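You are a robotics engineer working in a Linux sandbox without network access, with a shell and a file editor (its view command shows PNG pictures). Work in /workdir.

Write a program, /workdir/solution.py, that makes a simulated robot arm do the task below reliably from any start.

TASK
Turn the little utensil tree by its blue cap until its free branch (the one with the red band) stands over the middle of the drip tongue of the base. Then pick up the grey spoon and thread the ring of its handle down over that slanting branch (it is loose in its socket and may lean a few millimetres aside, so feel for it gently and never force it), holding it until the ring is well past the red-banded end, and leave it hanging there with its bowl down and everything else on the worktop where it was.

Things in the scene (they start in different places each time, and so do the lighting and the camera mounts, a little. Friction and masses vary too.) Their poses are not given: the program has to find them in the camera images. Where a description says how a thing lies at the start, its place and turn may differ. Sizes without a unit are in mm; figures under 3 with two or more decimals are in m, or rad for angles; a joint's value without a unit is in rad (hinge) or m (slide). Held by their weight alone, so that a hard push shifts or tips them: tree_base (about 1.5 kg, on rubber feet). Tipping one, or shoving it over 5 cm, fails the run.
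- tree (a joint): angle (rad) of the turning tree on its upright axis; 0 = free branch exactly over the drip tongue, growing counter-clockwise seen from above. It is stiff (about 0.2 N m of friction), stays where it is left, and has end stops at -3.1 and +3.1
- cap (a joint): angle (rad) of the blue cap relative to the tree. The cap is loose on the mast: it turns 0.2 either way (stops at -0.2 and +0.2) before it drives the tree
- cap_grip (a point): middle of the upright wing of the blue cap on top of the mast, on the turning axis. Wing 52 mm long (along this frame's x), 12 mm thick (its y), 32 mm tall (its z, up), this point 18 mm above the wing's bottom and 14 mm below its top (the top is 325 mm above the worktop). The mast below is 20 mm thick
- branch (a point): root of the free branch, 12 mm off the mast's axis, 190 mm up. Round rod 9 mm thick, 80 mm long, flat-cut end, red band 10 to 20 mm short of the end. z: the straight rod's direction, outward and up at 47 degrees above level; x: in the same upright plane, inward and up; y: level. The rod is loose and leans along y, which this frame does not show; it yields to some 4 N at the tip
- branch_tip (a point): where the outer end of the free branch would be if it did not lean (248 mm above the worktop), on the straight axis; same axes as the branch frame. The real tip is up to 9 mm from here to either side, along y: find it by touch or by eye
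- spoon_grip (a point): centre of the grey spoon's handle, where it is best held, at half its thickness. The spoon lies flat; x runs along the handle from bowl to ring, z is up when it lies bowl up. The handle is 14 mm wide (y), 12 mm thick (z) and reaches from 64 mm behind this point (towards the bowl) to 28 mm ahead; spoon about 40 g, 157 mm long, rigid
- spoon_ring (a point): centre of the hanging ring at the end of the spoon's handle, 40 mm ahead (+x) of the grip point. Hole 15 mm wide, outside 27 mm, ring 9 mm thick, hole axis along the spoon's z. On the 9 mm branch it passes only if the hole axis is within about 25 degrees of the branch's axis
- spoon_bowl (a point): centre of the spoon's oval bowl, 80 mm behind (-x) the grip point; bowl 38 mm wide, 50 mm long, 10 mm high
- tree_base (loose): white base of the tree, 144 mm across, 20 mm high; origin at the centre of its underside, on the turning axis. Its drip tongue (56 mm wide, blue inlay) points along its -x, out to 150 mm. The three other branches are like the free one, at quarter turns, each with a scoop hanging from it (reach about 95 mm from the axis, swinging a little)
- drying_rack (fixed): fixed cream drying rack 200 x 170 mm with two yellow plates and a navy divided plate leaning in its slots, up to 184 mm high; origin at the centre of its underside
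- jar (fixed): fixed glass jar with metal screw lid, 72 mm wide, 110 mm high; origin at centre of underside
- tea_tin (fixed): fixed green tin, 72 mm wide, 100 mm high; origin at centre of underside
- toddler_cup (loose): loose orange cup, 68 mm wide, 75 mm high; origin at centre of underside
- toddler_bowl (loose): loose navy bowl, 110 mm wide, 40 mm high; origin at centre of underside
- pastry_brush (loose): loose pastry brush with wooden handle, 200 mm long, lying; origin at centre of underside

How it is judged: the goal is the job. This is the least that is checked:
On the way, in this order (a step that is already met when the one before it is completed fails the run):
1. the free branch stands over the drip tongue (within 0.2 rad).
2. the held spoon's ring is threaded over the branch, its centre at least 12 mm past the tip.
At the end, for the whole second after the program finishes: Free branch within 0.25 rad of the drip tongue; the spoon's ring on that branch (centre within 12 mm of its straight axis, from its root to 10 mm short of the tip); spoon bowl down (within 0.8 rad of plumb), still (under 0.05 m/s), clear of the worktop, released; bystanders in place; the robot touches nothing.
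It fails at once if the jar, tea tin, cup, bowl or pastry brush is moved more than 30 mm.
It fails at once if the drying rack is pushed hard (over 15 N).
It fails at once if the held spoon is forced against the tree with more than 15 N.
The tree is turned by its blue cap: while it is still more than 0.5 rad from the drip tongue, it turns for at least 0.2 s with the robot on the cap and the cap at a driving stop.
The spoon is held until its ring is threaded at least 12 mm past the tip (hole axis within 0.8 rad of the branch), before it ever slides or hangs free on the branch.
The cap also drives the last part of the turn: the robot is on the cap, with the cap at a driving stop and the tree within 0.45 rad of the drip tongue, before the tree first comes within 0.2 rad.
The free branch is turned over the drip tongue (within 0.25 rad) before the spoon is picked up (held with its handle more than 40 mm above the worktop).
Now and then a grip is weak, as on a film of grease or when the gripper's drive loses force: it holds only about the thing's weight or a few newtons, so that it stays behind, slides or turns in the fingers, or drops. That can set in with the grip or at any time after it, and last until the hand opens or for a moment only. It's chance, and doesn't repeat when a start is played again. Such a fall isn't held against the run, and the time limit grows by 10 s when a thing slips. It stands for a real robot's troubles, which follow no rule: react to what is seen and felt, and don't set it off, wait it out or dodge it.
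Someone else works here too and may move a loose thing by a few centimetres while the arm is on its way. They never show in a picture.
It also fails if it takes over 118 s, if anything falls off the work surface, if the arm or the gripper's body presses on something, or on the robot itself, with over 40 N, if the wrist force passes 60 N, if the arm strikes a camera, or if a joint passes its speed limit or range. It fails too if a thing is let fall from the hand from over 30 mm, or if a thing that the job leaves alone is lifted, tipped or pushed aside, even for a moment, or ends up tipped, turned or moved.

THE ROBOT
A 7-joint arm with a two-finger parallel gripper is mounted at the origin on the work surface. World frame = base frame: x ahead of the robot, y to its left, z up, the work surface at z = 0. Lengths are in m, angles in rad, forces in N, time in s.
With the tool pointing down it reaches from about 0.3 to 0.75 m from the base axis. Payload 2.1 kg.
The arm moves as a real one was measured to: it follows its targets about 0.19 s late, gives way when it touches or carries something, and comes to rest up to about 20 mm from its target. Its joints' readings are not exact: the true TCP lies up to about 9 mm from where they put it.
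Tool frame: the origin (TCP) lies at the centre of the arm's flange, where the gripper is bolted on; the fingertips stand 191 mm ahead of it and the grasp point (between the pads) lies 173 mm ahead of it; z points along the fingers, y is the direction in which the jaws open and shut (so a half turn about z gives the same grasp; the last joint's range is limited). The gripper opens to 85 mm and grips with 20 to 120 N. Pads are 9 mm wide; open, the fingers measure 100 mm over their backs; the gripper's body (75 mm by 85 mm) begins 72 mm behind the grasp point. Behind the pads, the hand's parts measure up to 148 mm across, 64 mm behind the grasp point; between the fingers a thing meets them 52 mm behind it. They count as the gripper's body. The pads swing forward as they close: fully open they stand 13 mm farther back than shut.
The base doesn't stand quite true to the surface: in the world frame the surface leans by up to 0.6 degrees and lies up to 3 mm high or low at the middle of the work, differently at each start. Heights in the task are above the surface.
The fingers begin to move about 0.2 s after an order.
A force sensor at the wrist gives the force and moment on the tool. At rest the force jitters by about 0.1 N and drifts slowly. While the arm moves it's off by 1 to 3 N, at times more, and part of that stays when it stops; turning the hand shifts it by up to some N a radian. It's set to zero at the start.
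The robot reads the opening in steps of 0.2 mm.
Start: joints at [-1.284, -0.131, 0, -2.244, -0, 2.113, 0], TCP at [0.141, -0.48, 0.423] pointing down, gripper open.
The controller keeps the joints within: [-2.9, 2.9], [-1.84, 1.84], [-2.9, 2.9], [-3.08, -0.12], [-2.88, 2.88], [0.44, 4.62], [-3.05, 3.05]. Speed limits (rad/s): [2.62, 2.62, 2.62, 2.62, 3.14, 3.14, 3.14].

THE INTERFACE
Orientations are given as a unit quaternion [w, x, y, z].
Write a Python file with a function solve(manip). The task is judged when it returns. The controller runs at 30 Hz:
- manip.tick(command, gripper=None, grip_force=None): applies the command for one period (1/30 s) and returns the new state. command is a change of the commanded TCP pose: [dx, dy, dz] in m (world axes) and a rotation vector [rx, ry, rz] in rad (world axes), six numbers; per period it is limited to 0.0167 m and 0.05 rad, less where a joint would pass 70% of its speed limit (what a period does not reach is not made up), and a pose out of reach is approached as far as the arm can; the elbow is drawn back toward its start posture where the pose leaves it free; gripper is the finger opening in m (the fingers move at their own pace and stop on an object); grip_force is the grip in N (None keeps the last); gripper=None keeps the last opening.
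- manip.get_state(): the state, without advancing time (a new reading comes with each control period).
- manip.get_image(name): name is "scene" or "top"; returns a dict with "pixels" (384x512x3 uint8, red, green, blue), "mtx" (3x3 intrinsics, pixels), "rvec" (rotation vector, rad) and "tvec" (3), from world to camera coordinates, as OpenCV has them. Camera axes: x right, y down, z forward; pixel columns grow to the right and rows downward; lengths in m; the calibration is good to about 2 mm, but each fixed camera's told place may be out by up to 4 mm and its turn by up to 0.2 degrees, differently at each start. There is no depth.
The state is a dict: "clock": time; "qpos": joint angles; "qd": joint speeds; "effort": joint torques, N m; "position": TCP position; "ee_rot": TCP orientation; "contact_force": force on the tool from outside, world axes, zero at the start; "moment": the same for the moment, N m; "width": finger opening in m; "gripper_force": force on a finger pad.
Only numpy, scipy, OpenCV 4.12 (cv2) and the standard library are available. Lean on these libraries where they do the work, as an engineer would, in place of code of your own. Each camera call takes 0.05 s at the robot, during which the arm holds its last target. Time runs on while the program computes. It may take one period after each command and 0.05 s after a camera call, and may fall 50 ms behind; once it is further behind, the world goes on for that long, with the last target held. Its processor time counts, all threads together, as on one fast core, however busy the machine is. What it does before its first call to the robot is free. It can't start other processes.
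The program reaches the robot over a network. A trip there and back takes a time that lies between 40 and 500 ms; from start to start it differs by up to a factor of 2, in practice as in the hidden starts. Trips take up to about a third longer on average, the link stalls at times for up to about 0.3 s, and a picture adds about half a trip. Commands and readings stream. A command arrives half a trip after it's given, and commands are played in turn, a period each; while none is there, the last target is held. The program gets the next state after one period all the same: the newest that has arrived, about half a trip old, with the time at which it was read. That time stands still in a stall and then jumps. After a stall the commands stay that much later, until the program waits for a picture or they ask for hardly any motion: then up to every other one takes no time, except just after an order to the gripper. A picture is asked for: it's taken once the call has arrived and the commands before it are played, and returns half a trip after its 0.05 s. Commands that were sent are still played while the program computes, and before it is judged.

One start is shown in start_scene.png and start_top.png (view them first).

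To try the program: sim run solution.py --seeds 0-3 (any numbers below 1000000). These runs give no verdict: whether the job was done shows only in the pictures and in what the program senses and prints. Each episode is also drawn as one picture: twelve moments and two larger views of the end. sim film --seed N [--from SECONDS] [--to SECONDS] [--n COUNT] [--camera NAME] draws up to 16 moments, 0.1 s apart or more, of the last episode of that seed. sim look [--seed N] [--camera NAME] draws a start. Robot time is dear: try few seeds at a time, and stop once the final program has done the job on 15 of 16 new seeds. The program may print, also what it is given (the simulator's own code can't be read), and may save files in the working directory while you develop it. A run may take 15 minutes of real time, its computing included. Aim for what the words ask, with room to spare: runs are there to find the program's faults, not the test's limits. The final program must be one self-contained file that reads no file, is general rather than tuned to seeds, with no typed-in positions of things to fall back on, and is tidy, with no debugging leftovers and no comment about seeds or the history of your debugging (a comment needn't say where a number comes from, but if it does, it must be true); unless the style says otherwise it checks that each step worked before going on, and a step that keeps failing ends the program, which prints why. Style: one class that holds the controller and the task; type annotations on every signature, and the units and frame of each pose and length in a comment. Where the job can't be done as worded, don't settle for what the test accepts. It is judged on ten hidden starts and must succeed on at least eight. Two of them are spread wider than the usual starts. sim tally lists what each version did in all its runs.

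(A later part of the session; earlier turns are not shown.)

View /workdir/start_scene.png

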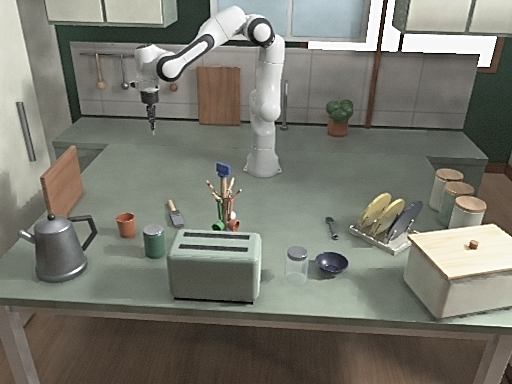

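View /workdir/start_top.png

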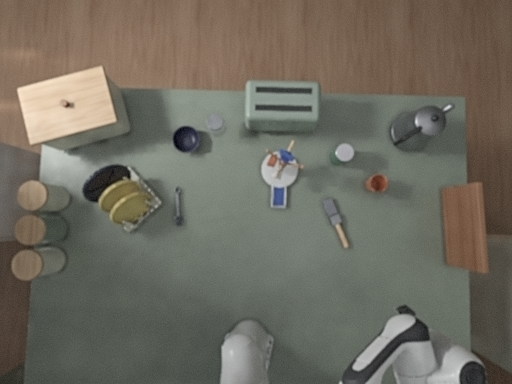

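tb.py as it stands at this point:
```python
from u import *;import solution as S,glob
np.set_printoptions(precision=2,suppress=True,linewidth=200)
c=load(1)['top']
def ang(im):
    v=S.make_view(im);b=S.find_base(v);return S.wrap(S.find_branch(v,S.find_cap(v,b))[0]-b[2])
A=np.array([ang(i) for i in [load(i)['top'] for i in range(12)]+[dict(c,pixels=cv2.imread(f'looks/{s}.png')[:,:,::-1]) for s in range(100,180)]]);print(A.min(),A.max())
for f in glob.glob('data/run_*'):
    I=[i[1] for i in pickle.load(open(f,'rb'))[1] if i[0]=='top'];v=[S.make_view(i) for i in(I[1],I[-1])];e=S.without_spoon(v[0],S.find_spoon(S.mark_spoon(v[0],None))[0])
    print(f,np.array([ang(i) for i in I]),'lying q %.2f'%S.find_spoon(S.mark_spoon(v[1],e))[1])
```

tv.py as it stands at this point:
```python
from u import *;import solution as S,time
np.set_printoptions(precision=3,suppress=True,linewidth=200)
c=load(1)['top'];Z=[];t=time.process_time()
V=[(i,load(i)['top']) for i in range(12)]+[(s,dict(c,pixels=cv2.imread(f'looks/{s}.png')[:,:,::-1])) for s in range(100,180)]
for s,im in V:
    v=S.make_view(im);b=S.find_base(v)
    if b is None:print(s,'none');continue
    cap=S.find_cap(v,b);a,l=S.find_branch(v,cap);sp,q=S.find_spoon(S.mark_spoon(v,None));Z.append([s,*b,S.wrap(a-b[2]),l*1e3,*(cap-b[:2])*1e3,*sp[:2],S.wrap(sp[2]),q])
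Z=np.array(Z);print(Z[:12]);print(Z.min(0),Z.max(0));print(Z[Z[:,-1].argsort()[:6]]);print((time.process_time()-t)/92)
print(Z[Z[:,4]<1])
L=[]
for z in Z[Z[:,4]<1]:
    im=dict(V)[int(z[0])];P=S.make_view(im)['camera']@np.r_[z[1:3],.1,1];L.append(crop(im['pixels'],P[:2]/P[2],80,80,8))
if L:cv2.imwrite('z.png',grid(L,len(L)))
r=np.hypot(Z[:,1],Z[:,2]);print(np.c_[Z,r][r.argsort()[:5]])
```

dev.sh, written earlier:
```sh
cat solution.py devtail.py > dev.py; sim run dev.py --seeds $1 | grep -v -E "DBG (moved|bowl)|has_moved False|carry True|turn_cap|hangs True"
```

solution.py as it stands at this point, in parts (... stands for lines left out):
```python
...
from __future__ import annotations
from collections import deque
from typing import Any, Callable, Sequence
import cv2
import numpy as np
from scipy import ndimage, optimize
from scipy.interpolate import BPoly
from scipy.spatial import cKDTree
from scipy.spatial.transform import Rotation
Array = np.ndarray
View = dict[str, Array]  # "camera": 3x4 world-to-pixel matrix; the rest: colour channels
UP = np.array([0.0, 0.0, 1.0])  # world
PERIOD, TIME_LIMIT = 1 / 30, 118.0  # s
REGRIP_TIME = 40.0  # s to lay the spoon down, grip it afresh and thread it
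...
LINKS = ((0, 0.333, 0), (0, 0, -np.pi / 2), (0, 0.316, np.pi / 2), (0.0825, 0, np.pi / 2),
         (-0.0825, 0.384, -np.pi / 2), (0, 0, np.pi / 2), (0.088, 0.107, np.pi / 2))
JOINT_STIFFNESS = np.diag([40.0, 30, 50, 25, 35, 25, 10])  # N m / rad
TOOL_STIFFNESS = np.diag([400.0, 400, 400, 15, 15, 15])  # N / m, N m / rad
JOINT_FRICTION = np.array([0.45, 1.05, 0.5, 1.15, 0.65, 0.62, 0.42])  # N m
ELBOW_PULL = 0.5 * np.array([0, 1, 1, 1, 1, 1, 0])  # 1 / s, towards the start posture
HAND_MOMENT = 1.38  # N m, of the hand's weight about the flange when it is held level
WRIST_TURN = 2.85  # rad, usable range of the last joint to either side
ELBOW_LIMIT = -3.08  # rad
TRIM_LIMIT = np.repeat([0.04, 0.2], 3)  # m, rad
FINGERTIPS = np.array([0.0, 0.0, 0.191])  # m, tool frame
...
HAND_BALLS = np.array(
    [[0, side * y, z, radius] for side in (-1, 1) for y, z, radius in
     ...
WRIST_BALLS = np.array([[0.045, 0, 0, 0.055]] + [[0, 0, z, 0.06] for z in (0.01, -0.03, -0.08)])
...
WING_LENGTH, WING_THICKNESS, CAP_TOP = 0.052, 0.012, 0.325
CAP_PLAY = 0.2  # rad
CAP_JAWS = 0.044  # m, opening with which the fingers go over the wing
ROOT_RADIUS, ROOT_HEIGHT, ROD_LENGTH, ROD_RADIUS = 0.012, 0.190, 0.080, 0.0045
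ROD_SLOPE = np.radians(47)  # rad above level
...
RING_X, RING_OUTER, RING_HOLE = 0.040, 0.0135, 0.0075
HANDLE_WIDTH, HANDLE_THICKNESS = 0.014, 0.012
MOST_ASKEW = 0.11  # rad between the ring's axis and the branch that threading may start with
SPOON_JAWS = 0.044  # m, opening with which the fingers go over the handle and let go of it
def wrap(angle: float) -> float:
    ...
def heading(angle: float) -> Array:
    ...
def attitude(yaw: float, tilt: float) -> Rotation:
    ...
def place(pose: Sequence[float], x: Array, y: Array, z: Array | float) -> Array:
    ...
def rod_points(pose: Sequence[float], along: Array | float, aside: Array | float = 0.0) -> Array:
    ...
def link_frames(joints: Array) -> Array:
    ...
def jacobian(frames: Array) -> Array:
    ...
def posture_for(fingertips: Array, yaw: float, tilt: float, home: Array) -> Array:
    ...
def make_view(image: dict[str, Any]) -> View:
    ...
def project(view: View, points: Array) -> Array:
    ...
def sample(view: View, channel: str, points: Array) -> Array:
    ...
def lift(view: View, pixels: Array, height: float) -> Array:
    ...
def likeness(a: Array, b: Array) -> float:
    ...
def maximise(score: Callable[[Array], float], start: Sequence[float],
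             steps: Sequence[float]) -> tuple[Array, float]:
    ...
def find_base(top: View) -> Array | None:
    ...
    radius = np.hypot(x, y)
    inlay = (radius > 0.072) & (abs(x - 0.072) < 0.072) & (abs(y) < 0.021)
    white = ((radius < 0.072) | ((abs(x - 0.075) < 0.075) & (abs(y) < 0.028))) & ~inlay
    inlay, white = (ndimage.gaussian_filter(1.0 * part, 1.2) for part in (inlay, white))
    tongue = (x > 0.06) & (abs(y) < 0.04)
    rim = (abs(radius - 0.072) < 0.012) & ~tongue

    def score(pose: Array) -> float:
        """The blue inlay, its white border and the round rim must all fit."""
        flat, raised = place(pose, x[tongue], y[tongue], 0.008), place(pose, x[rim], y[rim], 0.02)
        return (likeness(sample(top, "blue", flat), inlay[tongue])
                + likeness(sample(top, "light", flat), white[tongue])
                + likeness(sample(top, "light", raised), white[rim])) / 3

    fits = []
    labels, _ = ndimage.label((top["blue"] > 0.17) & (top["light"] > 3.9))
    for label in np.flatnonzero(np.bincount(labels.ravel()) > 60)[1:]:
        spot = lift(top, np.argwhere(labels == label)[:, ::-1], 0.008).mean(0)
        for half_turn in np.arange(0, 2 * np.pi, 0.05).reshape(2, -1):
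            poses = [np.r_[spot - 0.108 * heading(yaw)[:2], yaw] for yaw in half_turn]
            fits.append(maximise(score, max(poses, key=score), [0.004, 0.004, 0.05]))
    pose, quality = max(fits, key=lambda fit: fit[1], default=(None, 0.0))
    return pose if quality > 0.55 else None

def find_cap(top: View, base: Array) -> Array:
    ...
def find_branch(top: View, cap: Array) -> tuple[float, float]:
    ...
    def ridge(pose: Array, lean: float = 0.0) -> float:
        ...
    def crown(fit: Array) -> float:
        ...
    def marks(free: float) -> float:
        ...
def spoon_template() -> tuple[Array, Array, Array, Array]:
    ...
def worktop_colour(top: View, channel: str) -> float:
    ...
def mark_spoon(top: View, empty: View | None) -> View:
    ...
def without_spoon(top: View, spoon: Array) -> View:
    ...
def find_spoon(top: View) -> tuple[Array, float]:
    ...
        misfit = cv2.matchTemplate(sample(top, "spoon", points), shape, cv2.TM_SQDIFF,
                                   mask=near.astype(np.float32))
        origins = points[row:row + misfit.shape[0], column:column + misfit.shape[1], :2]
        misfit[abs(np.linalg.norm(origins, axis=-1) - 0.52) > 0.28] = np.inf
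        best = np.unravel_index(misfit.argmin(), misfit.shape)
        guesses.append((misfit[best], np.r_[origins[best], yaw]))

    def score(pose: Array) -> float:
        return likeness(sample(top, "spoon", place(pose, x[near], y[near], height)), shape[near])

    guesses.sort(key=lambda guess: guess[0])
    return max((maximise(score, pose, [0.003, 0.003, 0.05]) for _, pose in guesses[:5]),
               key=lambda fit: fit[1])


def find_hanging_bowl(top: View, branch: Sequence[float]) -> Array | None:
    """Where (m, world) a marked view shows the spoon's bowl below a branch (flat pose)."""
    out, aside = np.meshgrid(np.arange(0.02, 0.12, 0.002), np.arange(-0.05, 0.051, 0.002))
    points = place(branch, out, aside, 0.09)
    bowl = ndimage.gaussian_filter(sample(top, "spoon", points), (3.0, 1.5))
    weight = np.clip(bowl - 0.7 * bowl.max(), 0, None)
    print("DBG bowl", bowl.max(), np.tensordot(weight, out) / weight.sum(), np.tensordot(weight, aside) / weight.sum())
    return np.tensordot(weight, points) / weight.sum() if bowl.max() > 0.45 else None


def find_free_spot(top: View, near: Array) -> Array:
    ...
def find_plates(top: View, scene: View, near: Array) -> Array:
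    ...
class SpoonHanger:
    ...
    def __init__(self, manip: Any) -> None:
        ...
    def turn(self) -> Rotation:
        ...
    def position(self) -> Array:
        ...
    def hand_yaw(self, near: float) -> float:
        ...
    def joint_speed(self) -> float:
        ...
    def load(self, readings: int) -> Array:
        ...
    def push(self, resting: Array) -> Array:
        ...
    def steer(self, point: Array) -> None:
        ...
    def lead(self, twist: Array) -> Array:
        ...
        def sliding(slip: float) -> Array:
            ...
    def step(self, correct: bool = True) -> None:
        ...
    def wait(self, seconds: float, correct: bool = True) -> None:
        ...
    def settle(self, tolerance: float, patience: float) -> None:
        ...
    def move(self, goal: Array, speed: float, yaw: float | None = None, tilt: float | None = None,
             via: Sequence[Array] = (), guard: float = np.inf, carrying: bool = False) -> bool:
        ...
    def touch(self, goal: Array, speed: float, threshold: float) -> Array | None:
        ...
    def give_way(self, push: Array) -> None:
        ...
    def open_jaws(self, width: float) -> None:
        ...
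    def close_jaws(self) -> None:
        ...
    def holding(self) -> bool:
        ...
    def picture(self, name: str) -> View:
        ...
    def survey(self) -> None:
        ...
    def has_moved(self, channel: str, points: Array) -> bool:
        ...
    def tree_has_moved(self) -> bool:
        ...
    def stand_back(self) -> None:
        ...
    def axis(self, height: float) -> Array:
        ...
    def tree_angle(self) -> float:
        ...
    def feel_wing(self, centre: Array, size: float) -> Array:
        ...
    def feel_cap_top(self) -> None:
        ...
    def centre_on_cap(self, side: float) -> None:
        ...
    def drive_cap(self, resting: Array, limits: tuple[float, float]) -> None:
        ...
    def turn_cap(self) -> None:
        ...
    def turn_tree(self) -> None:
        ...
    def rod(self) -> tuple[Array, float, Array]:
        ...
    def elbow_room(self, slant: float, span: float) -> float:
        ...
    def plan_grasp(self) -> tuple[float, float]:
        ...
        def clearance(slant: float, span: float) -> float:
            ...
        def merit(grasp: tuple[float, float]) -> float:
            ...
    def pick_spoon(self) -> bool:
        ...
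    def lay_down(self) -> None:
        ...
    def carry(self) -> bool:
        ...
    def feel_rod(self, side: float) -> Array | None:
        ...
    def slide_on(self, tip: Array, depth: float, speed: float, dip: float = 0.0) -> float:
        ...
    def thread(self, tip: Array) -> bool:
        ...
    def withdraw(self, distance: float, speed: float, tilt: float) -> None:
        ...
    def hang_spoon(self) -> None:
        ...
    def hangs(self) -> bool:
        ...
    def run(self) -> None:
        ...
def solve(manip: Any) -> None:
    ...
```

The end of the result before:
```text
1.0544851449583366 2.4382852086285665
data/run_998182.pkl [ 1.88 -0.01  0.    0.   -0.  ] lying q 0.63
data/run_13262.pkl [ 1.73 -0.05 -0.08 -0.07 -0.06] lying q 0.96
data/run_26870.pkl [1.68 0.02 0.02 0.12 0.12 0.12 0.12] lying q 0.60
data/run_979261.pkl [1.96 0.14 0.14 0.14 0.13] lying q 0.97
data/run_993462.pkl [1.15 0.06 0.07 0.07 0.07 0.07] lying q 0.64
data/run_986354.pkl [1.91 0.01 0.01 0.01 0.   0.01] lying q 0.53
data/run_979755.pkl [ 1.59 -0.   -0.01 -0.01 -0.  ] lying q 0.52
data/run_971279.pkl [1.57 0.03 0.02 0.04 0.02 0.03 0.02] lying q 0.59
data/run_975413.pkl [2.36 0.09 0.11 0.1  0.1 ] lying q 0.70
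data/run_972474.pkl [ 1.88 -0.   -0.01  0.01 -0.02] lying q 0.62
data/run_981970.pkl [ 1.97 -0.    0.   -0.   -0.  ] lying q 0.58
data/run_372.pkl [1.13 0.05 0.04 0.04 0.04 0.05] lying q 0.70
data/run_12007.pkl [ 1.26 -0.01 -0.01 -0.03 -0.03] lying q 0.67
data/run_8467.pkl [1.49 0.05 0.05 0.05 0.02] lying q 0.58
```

```bash
cd /workdir; cat > ed.py <<'E'
exec(open('ed1.py').read())
between('''    def score(pose: Array) -> float:
        return likeness(sample(top, "spoon"''','def find_hanging_bowl','''    def score(pose: Array) -> float:
        """The outline must match, and must not be faint."""
        seen = sample(top, "spoon", place(pose, x[near], y[near], height))
        strength = seen @ shape[near] / (shape[near] @ shape[near])
        return likeness(seen, shape[near]) * float(np.clip(strength / 0.6, 0, 1))

    guesses.sort(key=lambda guess: guess[0])
    return max((maximise(score, pose, [0.003, 0.003, 0.05]) for _, pose in guesses[:5]),
               key=lambda fit: fit[1])


''')
open('solution.py','w').write(s)
E
python3 ed.py; python3 tb.py | cut -d']' -f2 | tr '\n' ' '; python3 tv.py | sed -n 13,20p
cat > inj.sh <<'E'
(cat solution.py inj.py; echo "_inject($2)"; cat devtail.py) > inj_$1.py; sim run inj_$1.py --seeds $1 | grep -v -E "DBG (moved|bowl)|has_moved False|carry True|turn_cap|hangs True|drive_cap"
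E
sh inj.sh 22 "'pivot'" > o3 & sleep 1;  sh inj.sh 23 "('feel_rod',6)" > o4 & sleep 1; sh dev.sh 172,155 > o1; wait; cat o3 o4 o1
```

```text
1.0544851449583366 2.4382852086285665  lying q 0.49  lying q 0.96  lying q 0.42  lying q 0.97  lying q 0.15  lying q 0.18  lying q 0.50  lying q 0.37  lying q 0.60  lying q 0.48  lying q 0.25  lying q 0.60  lying q 0.67  lying q 0.58 [  0.      0.461  -0.304   2.624   1.054  -8.717 -13.19  -11.914   0.39    0.037  -1.012   0.739] [179.      0.698   0.027   3.394   2.438   9.      6.744   6.227   0.665   0.364   0.821   0.981]
[[151.      0.559  -0.258   3.142   1.747  -6.936  -8.033  -4.495   0.658   0.079  -1.012   0.739]
 [173.      0.56   -0.206   3.018   1.556   4.073  -2.321  -9.79    0.505   0.203   0.454   0.811]
 [177.      0.521  -0.256   3.041   2.15    4.161  -2.554  -2.47    0.577   0.27   -0.601   0.822]
 [138.      0.615  -0.022   3.369   2.193   1.264  -2.648  -2.675   0.588   0.215  -0.112   0.846]
 [160.      0.594  -0.097   3.095   1.983   4.073  -9.102  -5.821   0.574   0.173  -0.482   0.852]
 [157.      0.562  -0.16    2.791   1.547  -4.261  -0.783 -10.029   0.611   0.297  -0.662   0.923]]
0.75429045125
seed 22: stopped at 118.01 s: out of time (118.01 s, 2.82 s of it while the program computed)
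  peaks (forces smoothed over 0.04 s; joint_speed as a share of its limit): {'wrist_N': 19.08, 'joint_speed': 0.66}
  printed:
    [0.0-0.6] survey  base [ 0.6219 -0.1729  3.1571] ang 1.730 lean 0.0090 lag 12
    [10.2-21.6] centre_on_cap  off [ 0.0037 -0.0034  0.0054] spoon [0. 0. 0.] pt [0.    0.    0.191]
    [32.3-33.2] survey  base [ 0.6222 -0.1725  3.1599] ang -0.095 lean 0.0079 lag 12
    [47.7-48.6] survey  base [ 0.6226 -0.1728  3.1571] ang 0.019 lean 0.0081 lag 12
    the free branch stands +0.02 rad from the tongue
    DBG grasp 0.06197196960811573 0.5025938025133305
    [48.6-48.6] plan_grasp (-0.45, 0.056) 
    [48.6-58.4] pick_spoon True off [ 0.0037 -0.0034  0.0054] spoon [0.5923 0.2265 0.486 ] pt [0.054 0.    0.173]
    DBG rod [10.3791  1.8549]
    [63.4-74.8] feel_rod  
    the ring did not go onto the branch
    laying the spoon down to grip it afresh
    [75.6-82.7] lay_down  
    [58.4-82.7] hang_spoon  
    [84.8-85.7] survey  base [ 0.6242 -0.1808  3.1999] ang 0.057 lean 0.0071 lag 12
    DBG lying (array([0.494 , 0.0133, 0.007 ]), np.float64(0.9601346850395203))
    [85.7-85.7] hangs False 
    DBG grasp 0.06631611576395444 0.5719668046722717
    [85.7-85.7] plan_grasp (np.float64(0.2617993877991494), 0.056) 
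    [85.7-96.0] pick_spoon True off [ 0.0037 -0.0034  0.0054] spoon [0.494  0.0133 0.007 ] pt [0.0533 0.     0.1731]
    DBG rod [-1.7077  0.3291]
    [99.8-108.8] feel_rod [ 0.5643 -0.2     0.2528] 
    [108.8-112.6] slide_on 0.02833050772898294 
    DBG caught -0.003727861683731571
    [114.2-116.1] slide_on 0.054835826921944365 
    the ring is 55 mm past the tip
    [108.8-116.1] thread True 
    [96.0-117.7] hang_spoon  
    log 13262
seed 22 drawn, picture: /workdir/pics/film_33_22.png
1 run
seed 23: ran (110.7 s, 4.64 s of it while the program computed)
  peaks (forces smoothed over 0.04 s; joint_speed as a share of its limit): {'wrist_N': 16.39, 'joint_speed': 0.7}; upsets: ['spoon was moved 27 mm at 37.5 s']
  printed:
    [0.0-0.9] survey  base [ 0.6728 -0.0446  2.7297] ang 1.962 lean 0.0007 lag 14
    [10.5-22.2] centre_on_cap  off [ 0.0046 -0.0019  0.0102] spoon [0. 0. 0.] pt [0.    0.    0.191]
    [33.7-35.0] survey  base [ 0.6731 -0.0446  2.7329] ang -0.035 lean -0.0019 lag 15
    the free branch stands -0.04 rad from the tongue
    DBG grasp 0.1258683621070938 0.5629895172861081
    [35.0-35.0] plan_grasp (np.float64(0.2617993877991494), 0.056) 
    [39.1-39.7] has_moved True 
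    the spoon was moved
    [35.0-39.7] pick_spoon False off [ 0.0046 -0.0019  0.0102] spoon [0.5995 0.2198 6.2833] pt [0.    0.    0.191]
    [42.0-43.2] survey  base [ 0.6732 -0.0446  2.7332] ang -0.029 lean -0.0023 lag 14
    DBG grasp 0.13020535201284772 0.5621489667210722
    [43.2-43.2] plan_grasp (np.float64(0.2617993877991494), 0.056) 
    [43.2-53.7] pick_spoon True off [ 0.0046 -0.0019  0.0102] spoon [ 0.6197  0.2356 -0.0132] pt [0.0513 0.     0.1743]
    [57.5-66.5] feel_rod  
    the ring did not go onto the branch
    the spoon slipped out of the fingers
    [53.7-67.7] hang_spoon  
    [69.3-70.4] survey  base [ 0.6733 -0.0448  2.7308] ang -0.032 lean -0.0016 lag 14
    DBG lying (array([0.5901, 0.0988, 0.692 ]), np.float64(0.9581008553504944))
    [70.4-70.4] hangs False 
    DBG grasp 0.04230979945644773 0.5586894302744856
    [70.4-70.4] plan_grasp (np.float64(0.2617993877991494), 0.056) 
    [70.4-81.5] pick_spoon True off [ 0.0046 -0.0019  0.0102] spoon [0.5901 0.0988 0.692 ] pt [ 0.052  -0.      0.1735]
    DBG rod [1.2743 6.2982]
    [84.7-94.8] feel_rod [ 0.621  -0.0108  0.2596] 
    [94.8-98.6] slide_on 0.028783784133329906 
    DBG caught -0.0027880216739399467
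    [100.4-102.4] slide_on 0.05340034808309465 
    the ring is 53 mm past the tip
    [94.8-102.4] thread True 
    [81.5-104.2] hang_spoon  
    [105.9-107.0] survey  base [ 0.6734 -0.0444  2.7339] ang -0.033 lean 0.0011 lag 15
    DBG lying (array([ 0.6351, -0.1053,  4.6838]), np.float64(0.4633464722005165))
    the spoon hangs on the free branch, -0.03 rad from the tongue
    log 979261
seed 23 drawn, picture: /workdir/pics/film_34_23.png
1 run
seed 172: ran (77.97 s, 2.72 s of it while the program computed)
  peaks (forces smoothed over 0.04 s; joint_speed as a share of its limit): {'wrist_N': 16.47, 'joint_speed': 0.66}; upsets: ['spoon was moved 19 mm at 34.5 s']
  printed:
    [0.0-0.7] survey  base [ 0.5553 -0.1099  2.8894] ang 1.684 lean 0.0008 lag 13
    [9.8-22.6] centre_on_cap  off [ 0.0006 -0.0086  0.0054] spoon [0. 0. 0.] pt [0.    0.    0.191]
    [24.1-28.4] drive_cap  
    [31.4-32.3] survey  base [ 0.5548 -0.1102  2.8853] ang 0.019 lean -0.0008 lag 13
    the free branch stands +0.02 rad from the tongue
    DBG grasp 0.08616047546643876 0.39859117284433676
    [32.3-32.3] plan_grasp (np.float64(-0.5235987755982988), 0.045) 
    [36.0-36.5] has_moved True 
    the spoon was moved
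    [32.3-36.5] pick_spoon False off [ 0.0006 -0.0086  0.0054] spoon [0.547  0.0566 5.4487] pt [0.    0.    0.191]
    [38.6-39.5] survey  base [ 0.5548 -0.1102  2.8853] ang 0.014 lean -0.0015 lag 14
    DBG grasp 0.022824819969845027 -0.04982547215264743
    [39.5-39.5] plan_grasp (np.float64(0.08726646259971647), 0.056) 
    [39.5-49.6] pick_spoon True off [ 0.0006 -0.0086  0.0054] spoon [0.5644 0.0659 5.4608] pt [0.0551 0.     0.1827]
    DBG rod [-2.1281  3.7722]
    [53.3-63.1] feel_rod [ 0.4904 -0.0967  0.2525] 
    [63.1-66.9] slide_on 0.027889844591528358 
    DBG caught -0.0022341158984918188
    [68.5-70.5] slide_on 0.05300067076306784 
    the ring is 53 mm past the tip
    [63.1-70.5] thread True 
    [49.6-72.2] hang_spoon  
    [73.6-74.5] survey  base [ 0.5547 -0.1103  2.8847] ang 0.011 lean -0.0057 lag 14
    DBG lying (array([0.2464, 0.1139, 5.011 ]), np.float64(0.6669174143796397))
    the spoon hangs on the free branch, +0.01 rad from the tongue
    log 26870
seed 155: ran (111.53 s, 2.48 s of it while the program computed)
  peaks (forces smoothed over 0.04 s; joint_speed as a share of its limit): {'wrist_N': 16.92, 'joint_speed': 0.56}
  printed:
    [0.0-0.8] survey  base [0.4813 0.0071 3.1389] ang 1.408 lean -0.0059 lag 14
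    [10.0-24.5] centre_on_cap  off [ 0.0012 -0.0066  0.0074] spoon [0. 0. 0.] pt [0.    0.    0.191]
    the jaws did not close on the wing; looking again
    [28.3-29.3] survey  base [0.481  0.0068 3.1367] ang 1.403 lean -0.0053 lag 15
    [37.6-49.5] centre_on_cap  off [ 0.0017 -0.0062  0.0073] spoon [0. 0. 0.] pt [0.    0.    0.191]
    [51.0-55.0] drive_cap  
    [57.7-58.8] survey  base [0.4812 0.0071 3.1392] ang -0.014 lean -0.0027 lag 16
    the free branch stands -0.01 rad from the tongue
    DBG grasp 0.04321020271049104 0.13014291965388702
    [58.8-58.8] plan_grasp (np.float64(0.5235987755982988), 0.056) 
    [58.8-69.3] pick_spoon True off [ 0.0017 -0.0062  0.0073] spoon [ 0.5707  0.2523 -0.0735] pt [0.0475 0.     0.1616]
    DBG rod [ 1.8373 -1.8447]
    [74.0-84.1] feel_rod [0.419  0.0003 0.2571] 
    [84.1-85.8] slide_on -0.002117186575324605 
    [84.1-85.8] thread False 
    the ring did not go onto the branch
    DBG rod [1.6305 1.4623]
    [86.4-96.3] feel_rod [0.419  0.0036 0.2569] 
    [96.3-100.2] slide_on 0.028201184914101302 
    DBG caught -0.003548732158738341
    [102.2-104.2] slide_on 0.05368914184961135 
    the ring is 54 mm past the tip
    [96.3-104.2] thread True 
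    [69.3-106.0] hang_spoon  
    [107.0-108.0] survey  base [0.4801 0.0072 3.1397] ang -0.012 lean -0.0010 lag 14
    DBG lying (array([0.5342, 0.2718, 2.9661]), np.float64(0.13144587309876066))
    the spoon hangs on the free branch, -0.01 rad from the tongue
    log 977474
seed 155 drawn, picture: /workdir/pics/film_36_155.png
seed 172 drawn, picture: /workdir/pics/film_36_172.png
2 run
```

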